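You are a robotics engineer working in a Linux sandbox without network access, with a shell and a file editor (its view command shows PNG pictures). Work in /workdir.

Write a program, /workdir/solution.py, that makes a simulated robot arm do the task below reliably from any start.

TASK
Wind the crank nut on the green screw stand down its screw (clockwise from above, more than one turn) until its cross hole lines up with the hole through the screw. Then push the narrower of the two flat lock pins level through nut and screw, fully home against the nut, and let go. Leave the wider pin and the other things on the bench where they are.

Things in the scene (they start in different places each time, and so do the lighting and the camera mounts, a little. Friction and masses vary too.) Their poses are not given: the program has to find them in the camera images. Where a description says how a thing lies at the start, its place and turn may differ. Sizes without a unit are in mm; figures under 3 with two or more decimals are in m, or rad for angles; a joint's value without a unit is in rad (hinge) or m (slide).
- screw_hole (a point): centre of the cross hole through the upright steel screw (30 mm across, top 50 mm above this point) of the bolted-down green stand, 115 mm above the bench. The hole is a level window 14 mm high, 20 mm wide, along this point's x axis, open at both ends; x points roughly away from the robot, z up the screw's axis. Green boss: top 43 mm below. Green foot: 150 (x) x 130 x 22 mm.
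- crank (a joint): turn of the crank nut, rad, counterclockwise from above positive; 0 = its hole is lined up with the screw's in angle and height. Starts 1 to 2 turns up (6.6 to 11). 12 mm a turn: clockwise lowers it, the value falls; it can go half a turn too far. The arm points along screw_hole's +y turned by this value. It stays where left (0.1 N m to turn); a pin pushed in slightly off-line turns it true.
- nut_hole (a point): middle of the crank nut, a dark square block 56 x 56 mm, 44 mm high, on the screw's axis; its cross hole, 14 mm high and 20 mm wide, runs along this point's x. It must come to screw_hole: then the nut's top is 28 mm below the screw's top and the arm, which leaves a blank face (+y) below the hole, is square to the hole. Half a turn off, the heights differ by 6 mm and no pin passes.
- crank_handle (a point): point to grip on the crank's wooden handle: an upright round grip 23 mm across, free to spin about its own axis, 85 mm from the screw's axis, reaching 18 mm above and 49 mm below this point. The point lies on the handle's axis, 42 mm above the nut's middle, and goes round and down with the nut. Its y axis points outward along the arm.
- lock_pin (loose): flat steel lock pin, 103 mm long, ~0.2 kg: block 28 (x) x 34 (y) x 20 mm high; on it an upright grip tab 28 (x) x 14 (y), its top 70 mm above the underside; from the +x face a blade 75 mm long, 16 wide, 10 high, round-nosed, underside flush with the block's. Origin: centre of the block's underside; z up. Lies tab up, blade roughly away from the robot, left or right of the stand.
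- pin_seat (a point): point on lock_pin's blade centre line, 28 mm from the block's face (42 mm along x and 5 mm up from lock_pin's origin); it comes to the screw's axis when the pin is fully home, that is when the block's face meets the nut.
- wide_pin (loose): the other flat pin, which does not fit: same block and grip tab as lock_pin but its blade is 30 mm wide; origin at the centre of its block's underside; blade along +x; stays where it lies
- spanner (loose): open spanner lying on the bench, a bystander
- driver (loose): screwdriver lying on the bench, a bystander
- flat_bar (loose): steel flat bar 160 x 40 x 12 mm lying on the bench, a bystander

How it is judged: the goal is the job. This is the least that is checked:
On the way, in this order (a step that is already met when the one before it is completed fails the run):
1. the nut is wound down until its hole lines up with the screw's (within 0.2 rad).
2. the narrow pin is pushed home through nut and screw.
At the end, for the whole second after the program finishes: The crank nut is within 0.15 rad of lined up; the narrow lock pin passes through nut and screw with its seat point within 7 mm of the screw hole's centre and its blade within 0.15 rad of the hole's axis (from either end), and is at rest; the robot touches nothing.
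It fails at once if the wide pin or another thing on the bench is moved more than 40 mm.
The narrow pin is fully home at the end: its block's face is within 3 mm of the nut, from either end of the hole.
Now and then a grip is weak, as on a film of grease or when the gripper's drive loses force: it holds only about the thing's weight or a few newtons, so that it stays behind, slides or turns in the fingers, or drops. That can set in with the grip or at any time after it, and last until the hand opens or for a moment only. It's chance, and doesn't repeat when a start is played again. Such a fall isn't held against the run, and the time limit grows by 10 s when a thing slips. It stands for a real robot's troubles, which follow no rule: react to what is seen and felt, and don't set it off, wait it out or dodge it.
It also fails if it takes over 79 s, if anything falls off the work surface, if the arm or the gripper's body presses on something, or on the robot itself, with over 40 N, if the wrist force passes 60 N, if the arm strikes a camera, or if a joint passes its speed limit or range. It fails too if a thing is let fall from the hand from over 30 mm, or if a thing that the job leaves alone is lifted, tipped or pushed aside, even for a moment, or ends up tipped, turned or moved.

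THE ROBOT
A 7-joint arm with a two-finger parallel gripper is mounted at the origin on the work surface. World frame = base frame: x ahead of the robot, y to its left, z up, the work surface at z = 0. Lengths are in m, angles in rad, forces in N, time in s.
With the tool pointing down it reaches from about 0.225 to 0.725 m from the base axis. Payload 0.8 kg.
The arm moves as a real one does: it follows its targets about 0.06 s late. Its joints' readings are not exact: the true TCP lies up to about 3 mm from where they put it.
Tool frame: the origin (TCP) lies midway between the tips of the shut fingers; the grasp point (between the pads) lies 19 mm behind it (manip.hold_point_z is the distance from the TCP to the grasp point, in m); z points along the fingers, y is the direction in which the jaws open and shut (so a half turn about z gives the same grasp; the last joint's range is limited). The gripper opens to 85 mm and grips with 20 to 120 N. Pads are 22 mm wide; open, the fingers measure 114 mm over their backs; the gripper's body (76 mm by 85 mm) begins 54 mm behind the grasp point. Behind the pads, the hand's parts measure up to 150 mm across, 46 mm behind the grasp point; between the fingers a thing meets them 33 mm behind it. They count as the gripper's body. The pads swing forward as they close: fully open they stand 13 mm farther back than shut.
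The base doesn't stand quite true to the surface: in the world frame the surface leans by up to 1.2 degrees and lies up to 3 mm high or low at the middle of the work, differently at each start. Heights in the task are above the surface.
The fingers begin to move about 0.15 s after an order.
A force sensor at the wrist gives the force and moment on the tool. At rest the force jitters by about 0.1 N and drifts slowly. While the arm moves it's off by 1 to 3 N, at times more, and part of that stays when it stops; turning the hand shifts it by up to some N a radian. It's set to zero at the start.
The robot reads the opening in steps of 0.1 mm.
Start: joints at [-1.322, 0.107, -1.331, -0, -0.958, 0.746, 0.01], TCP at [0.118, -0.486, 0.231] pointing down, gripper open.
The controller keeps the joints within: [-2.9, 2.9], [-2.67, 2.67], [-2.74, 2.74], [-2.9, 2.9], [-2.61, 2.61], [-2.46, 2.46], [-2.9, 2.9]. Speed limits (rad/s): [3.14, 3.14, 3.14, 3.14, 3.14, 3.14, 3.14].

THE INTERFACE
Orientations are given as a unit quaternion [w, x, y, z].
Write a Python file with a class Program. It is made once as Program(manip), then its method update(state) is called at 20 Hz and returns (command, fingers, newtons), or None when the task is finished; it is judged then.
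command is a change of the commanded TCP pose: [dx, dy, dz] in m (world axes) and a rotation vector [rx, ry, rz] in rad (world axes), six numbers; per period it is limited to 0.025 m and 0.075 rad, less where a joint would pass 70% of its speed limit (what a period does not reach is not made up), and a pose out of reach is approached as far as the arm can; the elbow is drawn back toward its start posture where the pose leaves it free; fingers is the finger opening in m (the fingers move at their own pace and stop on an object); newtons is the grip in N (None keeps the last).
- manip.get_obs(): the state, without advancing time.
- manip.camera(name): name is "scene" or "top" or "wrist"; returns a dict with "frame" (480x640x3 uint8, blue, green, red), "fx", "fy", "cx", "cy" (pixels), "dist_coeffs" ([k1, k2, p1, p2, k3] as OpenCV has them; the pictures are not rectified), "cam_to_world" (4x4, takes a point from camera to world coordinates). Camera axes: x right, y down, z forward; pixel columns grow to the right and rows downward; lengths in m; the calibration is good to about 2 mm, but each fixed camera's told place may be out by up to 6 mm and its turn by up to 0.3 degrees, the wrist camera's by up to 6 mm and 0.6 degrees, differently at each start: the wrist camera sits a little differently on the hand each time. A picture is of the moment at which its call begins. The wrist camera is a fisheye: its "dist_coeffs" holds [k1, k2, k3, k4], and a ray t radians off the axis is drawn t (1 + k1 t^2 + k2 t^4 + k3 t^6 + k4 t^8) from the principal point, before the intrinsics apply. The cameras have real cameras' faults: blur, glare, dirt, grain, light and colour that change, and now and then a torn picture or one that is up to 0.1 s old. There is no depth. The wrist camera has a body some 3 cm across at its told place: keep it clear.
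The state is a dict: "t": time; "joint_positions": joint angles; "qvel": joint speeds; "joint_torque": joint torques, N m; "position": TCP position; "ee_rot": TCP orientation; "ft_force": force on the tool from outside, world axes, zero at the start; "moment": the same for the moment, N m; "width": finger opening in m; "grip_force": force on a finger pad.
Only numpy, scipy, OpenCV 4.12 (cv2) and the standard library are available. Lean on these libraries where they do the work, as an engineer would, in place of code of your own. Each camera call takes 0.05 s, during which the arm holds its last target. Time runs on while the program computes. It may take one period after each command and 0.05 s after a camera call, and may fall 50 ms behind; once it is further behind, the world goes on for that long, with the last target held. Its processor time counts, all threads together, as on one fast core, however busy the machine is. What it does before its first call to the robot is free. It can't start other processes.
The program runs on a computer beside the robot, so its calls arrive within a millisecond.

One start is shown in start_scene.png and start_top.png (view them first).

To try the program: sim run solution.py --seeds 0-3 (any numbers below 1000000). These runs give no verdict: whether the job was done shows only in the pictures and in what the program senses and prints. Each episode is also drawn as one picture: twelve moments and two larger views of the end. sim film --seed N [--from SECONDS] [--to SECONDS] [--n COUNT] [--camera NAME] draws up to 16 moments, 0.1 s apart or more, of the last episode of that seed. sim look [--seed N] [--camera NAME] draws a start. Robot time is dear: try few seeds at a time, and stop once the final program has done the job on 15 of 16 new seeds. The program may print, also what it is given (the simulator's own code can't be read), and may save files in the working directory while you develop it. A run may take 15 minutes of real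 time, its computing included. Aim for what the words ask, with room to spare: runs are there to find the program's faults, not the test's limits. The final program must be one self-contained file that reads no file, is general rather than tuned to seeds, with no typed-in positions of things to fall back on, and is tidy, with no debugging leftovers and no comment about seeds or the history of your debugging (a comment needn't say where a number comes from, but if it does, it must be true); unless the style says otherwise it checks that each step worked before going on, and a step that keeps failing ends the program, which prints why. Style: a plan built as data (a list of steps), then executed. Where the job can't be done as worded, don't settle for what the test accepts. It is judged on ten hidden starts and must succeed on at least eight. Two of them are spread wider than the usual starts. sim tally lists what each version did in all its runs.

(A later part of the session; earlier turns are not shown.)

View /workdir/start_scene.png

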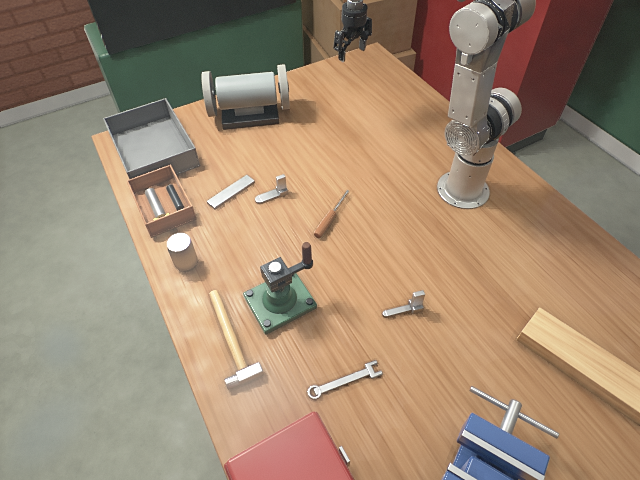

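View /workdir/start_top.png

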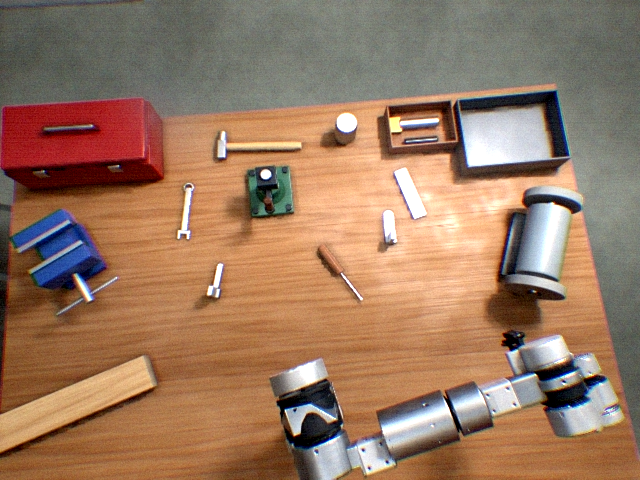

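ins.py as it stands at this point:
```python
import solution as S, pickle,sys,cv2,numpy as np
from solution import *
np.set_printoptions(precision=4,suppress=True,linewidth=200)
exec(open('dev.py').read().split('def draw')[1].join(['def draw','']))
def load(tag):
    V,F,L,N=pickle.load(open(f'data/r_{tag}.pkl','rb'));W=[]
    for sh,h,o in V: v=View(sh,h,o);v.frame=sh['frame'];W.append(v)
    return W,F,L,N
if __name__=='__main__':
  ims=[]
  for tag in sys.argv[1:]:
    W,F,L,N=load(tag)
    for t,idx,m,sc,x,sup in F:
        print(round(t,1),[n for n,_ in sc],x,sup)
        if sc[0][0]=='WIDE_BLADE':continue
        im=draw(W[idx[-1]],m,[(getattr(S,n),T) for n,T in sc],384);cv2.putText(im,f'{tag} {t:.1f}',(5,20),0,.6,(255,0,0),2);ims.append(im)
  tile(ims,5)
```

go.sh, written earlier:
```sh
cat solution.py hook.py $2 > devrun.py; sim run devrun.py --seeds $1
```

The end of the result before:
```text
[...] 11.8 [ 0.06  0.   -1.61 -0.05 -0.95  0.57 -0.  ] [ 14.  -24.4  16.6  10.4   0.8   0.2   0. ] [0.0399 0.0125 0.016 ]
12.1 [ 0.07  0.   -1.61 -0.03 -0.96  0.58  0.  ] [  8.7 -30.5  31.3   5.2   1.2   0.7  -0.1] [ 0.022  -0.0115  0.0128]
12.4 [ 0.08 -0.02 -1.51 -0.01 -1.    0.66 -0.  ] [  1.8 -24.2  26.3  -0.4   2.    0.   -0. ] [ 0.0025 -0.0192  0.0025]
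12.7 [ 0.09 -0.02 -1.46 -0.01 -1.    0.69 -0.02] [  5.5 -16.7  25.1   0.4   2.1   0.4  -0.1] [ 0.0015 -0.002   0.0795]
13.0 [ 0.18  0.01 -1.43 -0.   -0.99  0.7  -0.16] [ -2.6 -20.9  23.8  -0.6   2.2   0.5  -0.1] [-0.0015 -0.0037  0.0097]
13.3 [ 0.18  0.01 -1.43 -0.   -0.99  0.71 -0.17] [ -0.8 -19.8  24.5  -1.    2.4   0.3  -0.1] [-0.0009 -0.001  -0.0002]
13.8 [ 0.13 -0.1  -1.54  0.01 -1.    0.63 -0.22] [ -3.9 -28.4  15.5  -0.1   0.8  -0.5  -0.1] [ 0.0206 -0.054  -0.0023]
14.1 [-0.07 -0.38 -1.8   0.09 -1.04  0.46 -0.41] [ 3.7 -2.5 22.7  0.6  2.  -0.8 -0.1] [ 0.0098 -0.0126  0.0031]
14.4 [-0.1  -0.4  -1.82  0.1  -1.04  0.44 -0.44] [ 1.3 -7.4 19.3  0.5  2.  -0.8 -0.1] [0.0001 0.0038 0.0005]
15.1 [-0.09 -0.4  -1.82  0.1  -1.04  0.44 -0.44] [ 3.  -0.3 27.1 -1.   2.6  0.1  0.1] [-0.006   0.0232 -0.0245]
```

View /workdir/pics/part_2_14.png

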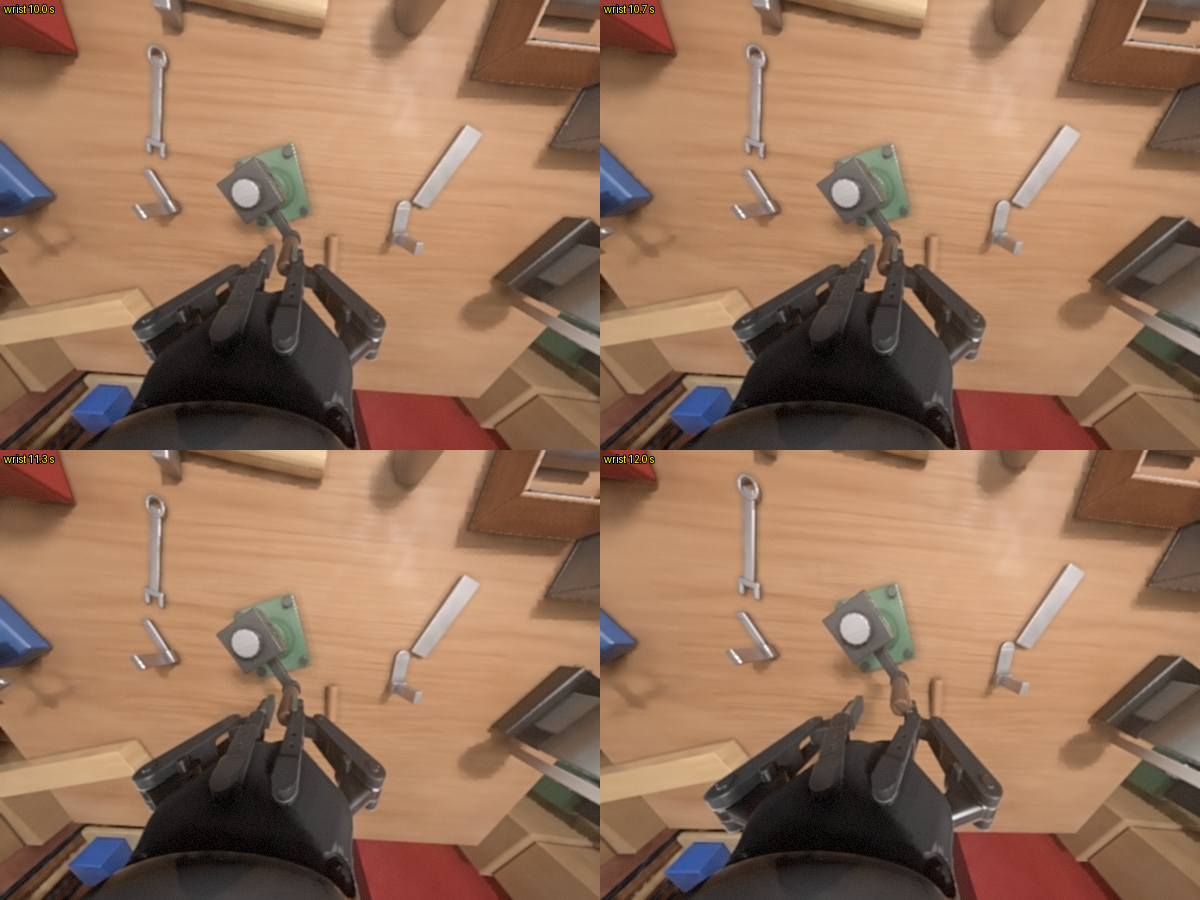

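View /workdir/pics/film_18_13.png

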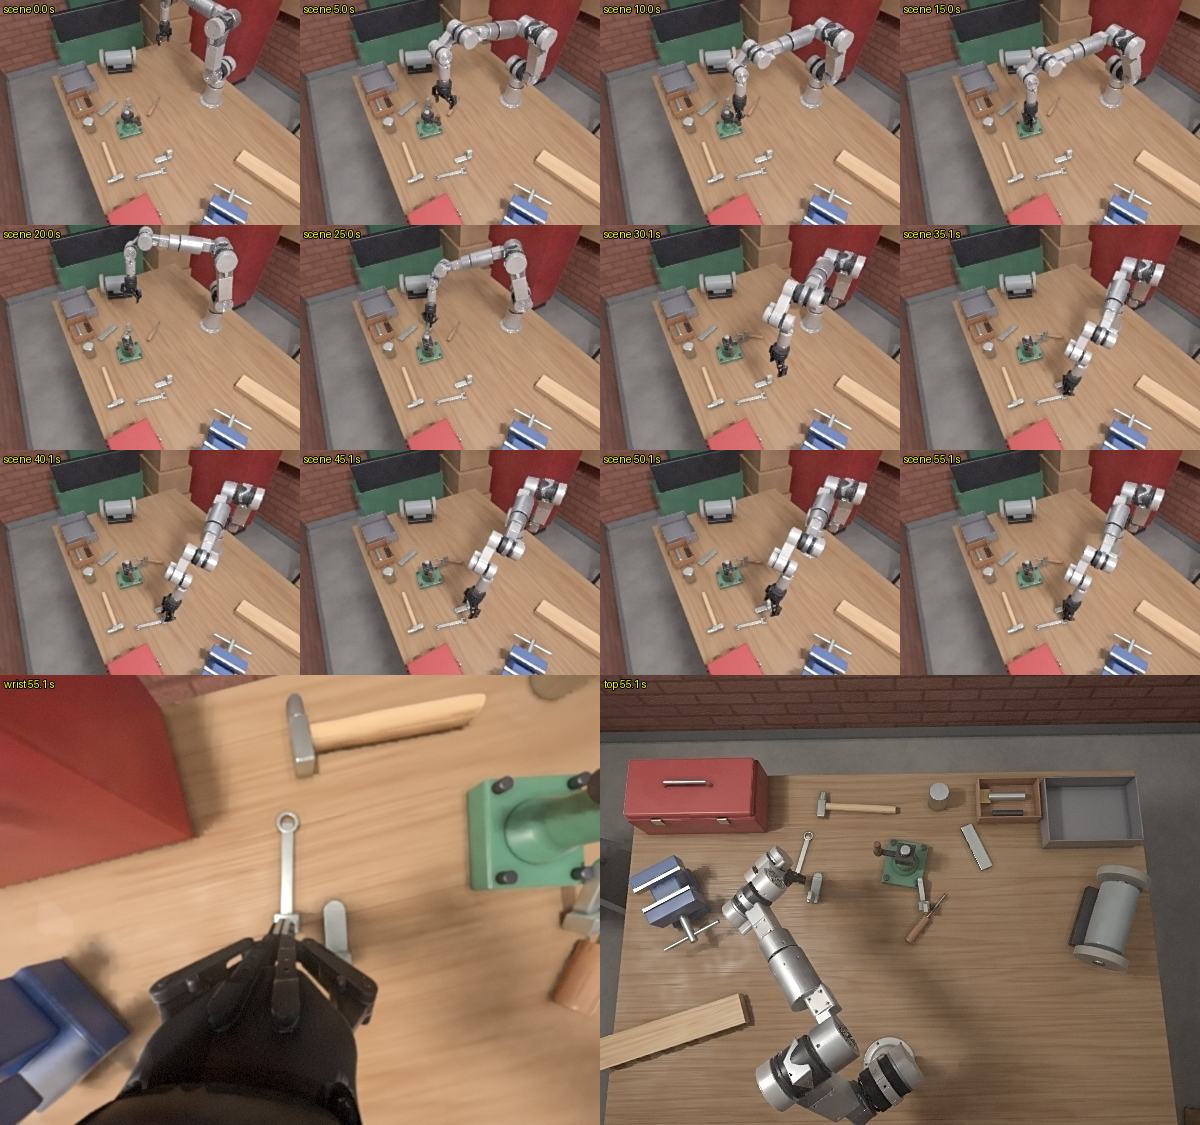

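```bash
cd /workdir; cat > x14.py <<'E'

_P2=Program
class Program(_P2):
    def execute(s):
        arm=s.arm
        yield from s.survey()
        arm.opening = 55 * MM
        yield from arm.move(s.on_handle(s.crank, 0.07))
        yield from arm.settle(1.2 * MM)
        yield from arm.move(s.on_handle(s.crank), 0.12, 10)
        yield from arm.look()
        for w in (45,40,35,30,26,0):
            arm.opening=w*MM
            yield from arm.wait(.4); print(w,arm.state['width'],arm.force,arm.pose[:3,3]); yield from arm.look()
        arm.picture('scene')
        s.report('giving')
E
sh go.sh 14 x14.py; python3 -c "
from ins import *
W,F,L,N=load('9347')
t,idx,m,sc,x,sup=F[0]
ims=[draw(v,m,[(getattr(S,n),T) for n,T in sc],640) for v in W[2:5]]
ims+=[cv2.resize((255*(v.frame[200:400,190:390]/255.)**.6).astype('uint8'),(640,640),interpolation=cv2.INTER_CUBIC) for v in [W[5],W[7],W[8],W[9],W[10],W[11]]]
tile(ims,3)"
```

View /workdir/a.png

```text
seed 14: ran (14.58 s, 0.88 s of it while the program computed)
  peaks (forces smoothed over 0.04 s; joint_speed as a share of its limit): {'wrist_N': 14.88, 'joint_speed': 0.38}
  printed:
      5.8 s  the crank is 8.12 rad up
    tag 9347
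    45 0.044982 [-0.06267717  0.18421227  0.00189358] [ 0.47148976 -0.00671972  0.15398411]
    40 0.039942 [0.04280558 0.05859615 0.06618349] [ 0.47143086 -0.00665186  0.15399002]
    35 0.035028 [-0.66827927  4.95766352  2.42234175] [ 0.4710554  -0.00441843  0.15432086]
    30 0.030114 [-0.95817223 10.16513532  4.3263361 ] [ 0.47110634 -0.00212873  0.15464628]
    26 0.026082 [-1.12478363 12.90737544  4.957335  ] [ 4.71256996e-01 -1.53768142e-04  1.54877977e-01]
    0 0.02205 [-1.46767136 13.78834476  5.52427401] [4.71437759e-01 3.01443749e-05 1.55200862e-01]
     13.1 s  giving
seed 14 drawn, picture: /workdir/pics/film_21_14.png
1 run
```

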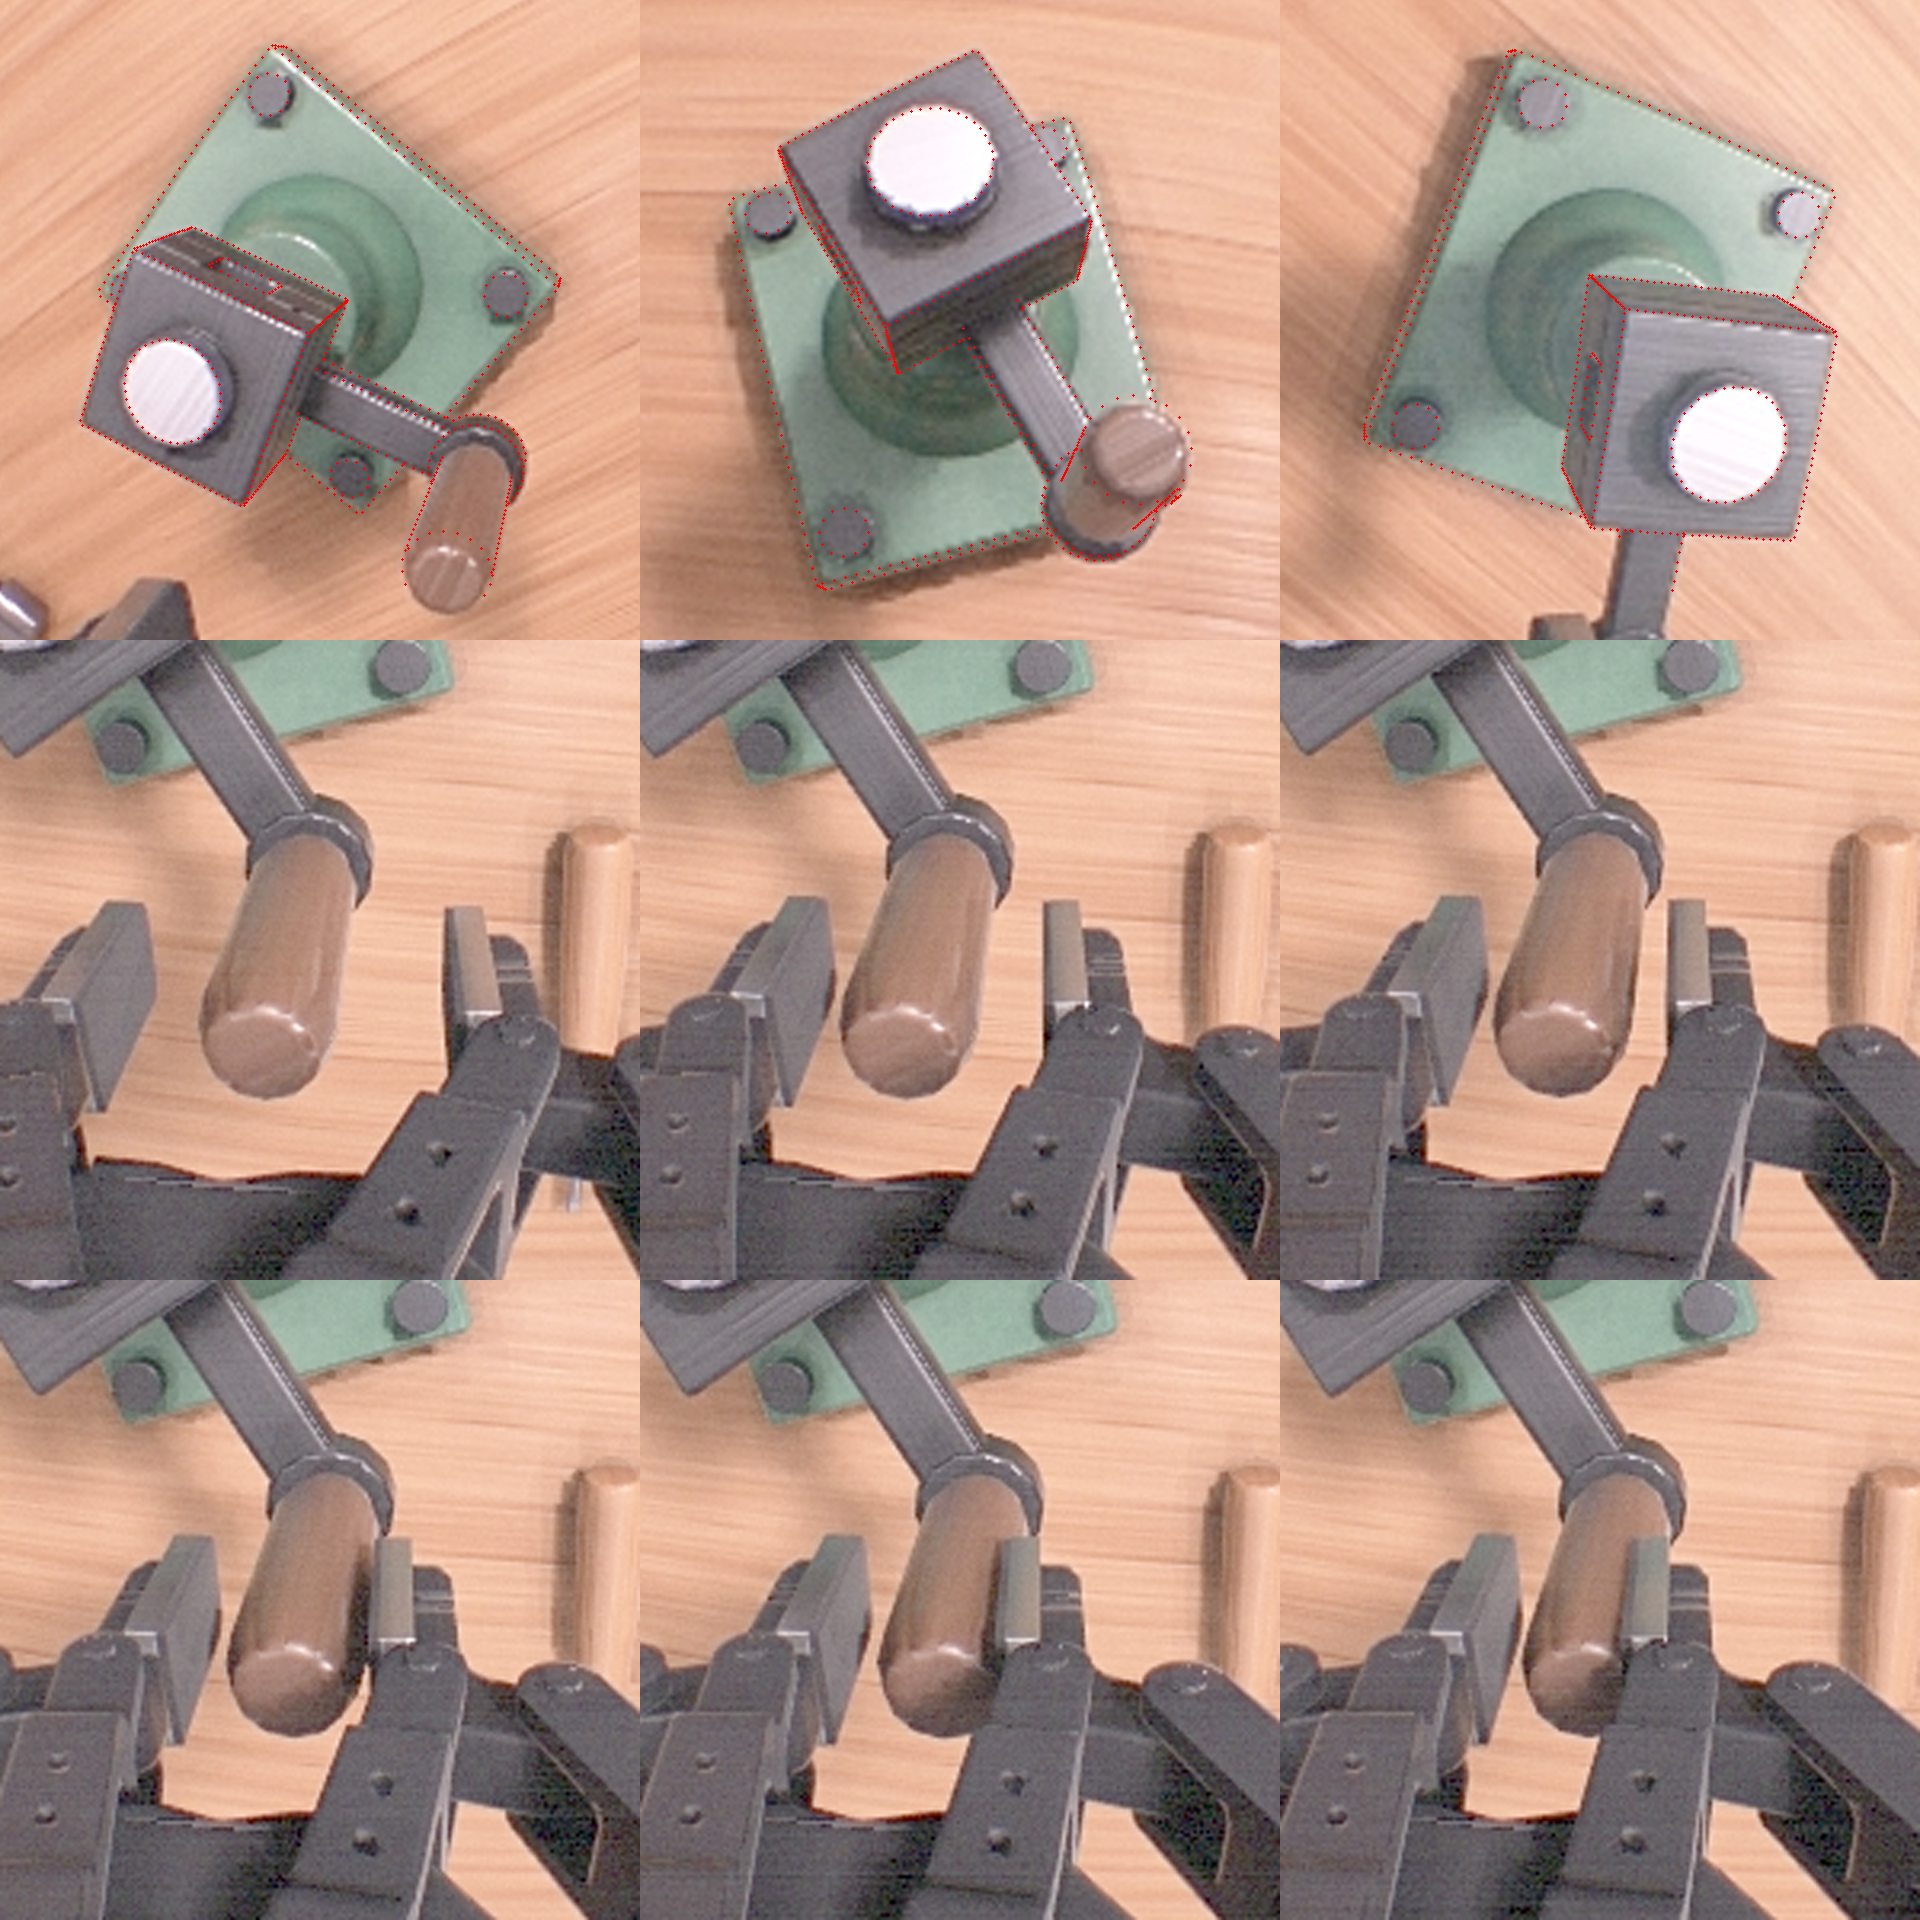

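```bash
cd /workdir; python3 -c "
from ins import *
W,F,L,N=load('9347')
t,idx,m,sc,x,sup=F[0]
ims=[]
def pads(v): 
    y=v.screen[0][0][0].offsets; w=(-y[0]*1000+1)
    return [Prism(rectangle(-11,11,w,w+7),-37,0,step=1.5),Prism(rectangle(-11,11,-w-7,-w),-37,0,step=1.5)]
for v in (W[5],W[11]):
    p=pads(v); v.screen=[]
    ims.append(draw(v,m,[(CRANK,sc[1][1]),(p,v.hand)],900))
W2,F2,_,_=load('0400')
f=[f for f in F2 if len(f[3])==4 and f[3][0][0]=='STAND'][0]; v=W2[f[1][0]];p=pads(v);v.screen=[]
ims.append(draw(v,f[2],[(p,v.hand)],900))
W2,F2,_,_=load('9585')
f=[f for f in F2 if len(f[3])==4 and f[3][0][0]=='STAND'][0]; v=W2[f[1][0]];p=pads(v);v.screen=[]
ims.append(draw(v,f[2],[(p,v.hand)],900))
tile(ims,2)
for tag in '6256 7535 9585 3806 8021 0926 9941 0400 2977 8689 6898'.split():
    W,F,L,N=load(tag); t1=[t for t,n in N if n.startswith('grip_handle')][0]
    a=[st for st,c,g in L if st['t']<t1 and st['width']>.054][-1];b=[st for st,c,g in L if st['t']<=t1][-1]
    print(tag,(b['position']-a['position'])*1e3,b['width'],F[0][4][7],F[0][3][0][1][:2,3],heading(F[0][3][0][1]),heading(F[0][3][1][1]))
"
```

View /workdir/a.png

```text
6256 [0.0026 1.0354 0.1918] 0.021798 0.0005421243498783686 [ 0.6099 -0.1239] 0.3795773819184929 2.586481581013846
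7535 [0.2104 0.7496 0.313 ] 0.021798 0.00029625708058067426 [ 0.6597 -0.0805] -0.4104711793893377 2.1247812321446853
9585 [-0.0205  0.2829  0.2257] 0.021672 -0.0001493893508292395 [0.5855 0.0775] -0.15018439124957592 2.0042763751889696
3806 [-0.0206 -0.102   0.1555] 0.021798 0.0007380307890541208 [ 0.5803 -0.0626] -0.20293468588618527 0.16806210289349913
8021 [0.0147 0.4222 0.1389] 0.021672 0.0005677252561746035 [0.4885 0.0331] 0.22209669966394793 -1.910189733273967
0926 [-0.3942  1.2477 -0.4701] 0.021672 0.0003845371104757117 [ 0.6256 -0.0759] 0.19500093536231136 -2.7269082760692926
9941 [-0.1377  0.3207  0.0205] 0.021798 0.0006338769211592449 [0.5481 0.0279] -0.20241618539504422 -2.3417362568748974
0400 [0.129  0.3109 0.2278] 0.021798 0.00023869609217352976 [ 0.5388 -0.1174] -0.3355450760564633 0.7400966295241439
2977 [-0.0222  0.6444  0.2513] 0.021672 0.0002685396934565595 [0.518  0.0995] 0.1371250622290425 2.6492804073326854
8689 [-0.0629  0.2125  0.1557] 0.021672 0.00024655507473606226 [ 0.627  -0.0613] -0.19823750677247165 0.45911657376241144
6898 [0.3965 0.3355 0.4168] 0.021672 0.0003790883999222251 [ 0.5094 -0.0174] 0.1372543016849827 0.7840240507865479
```

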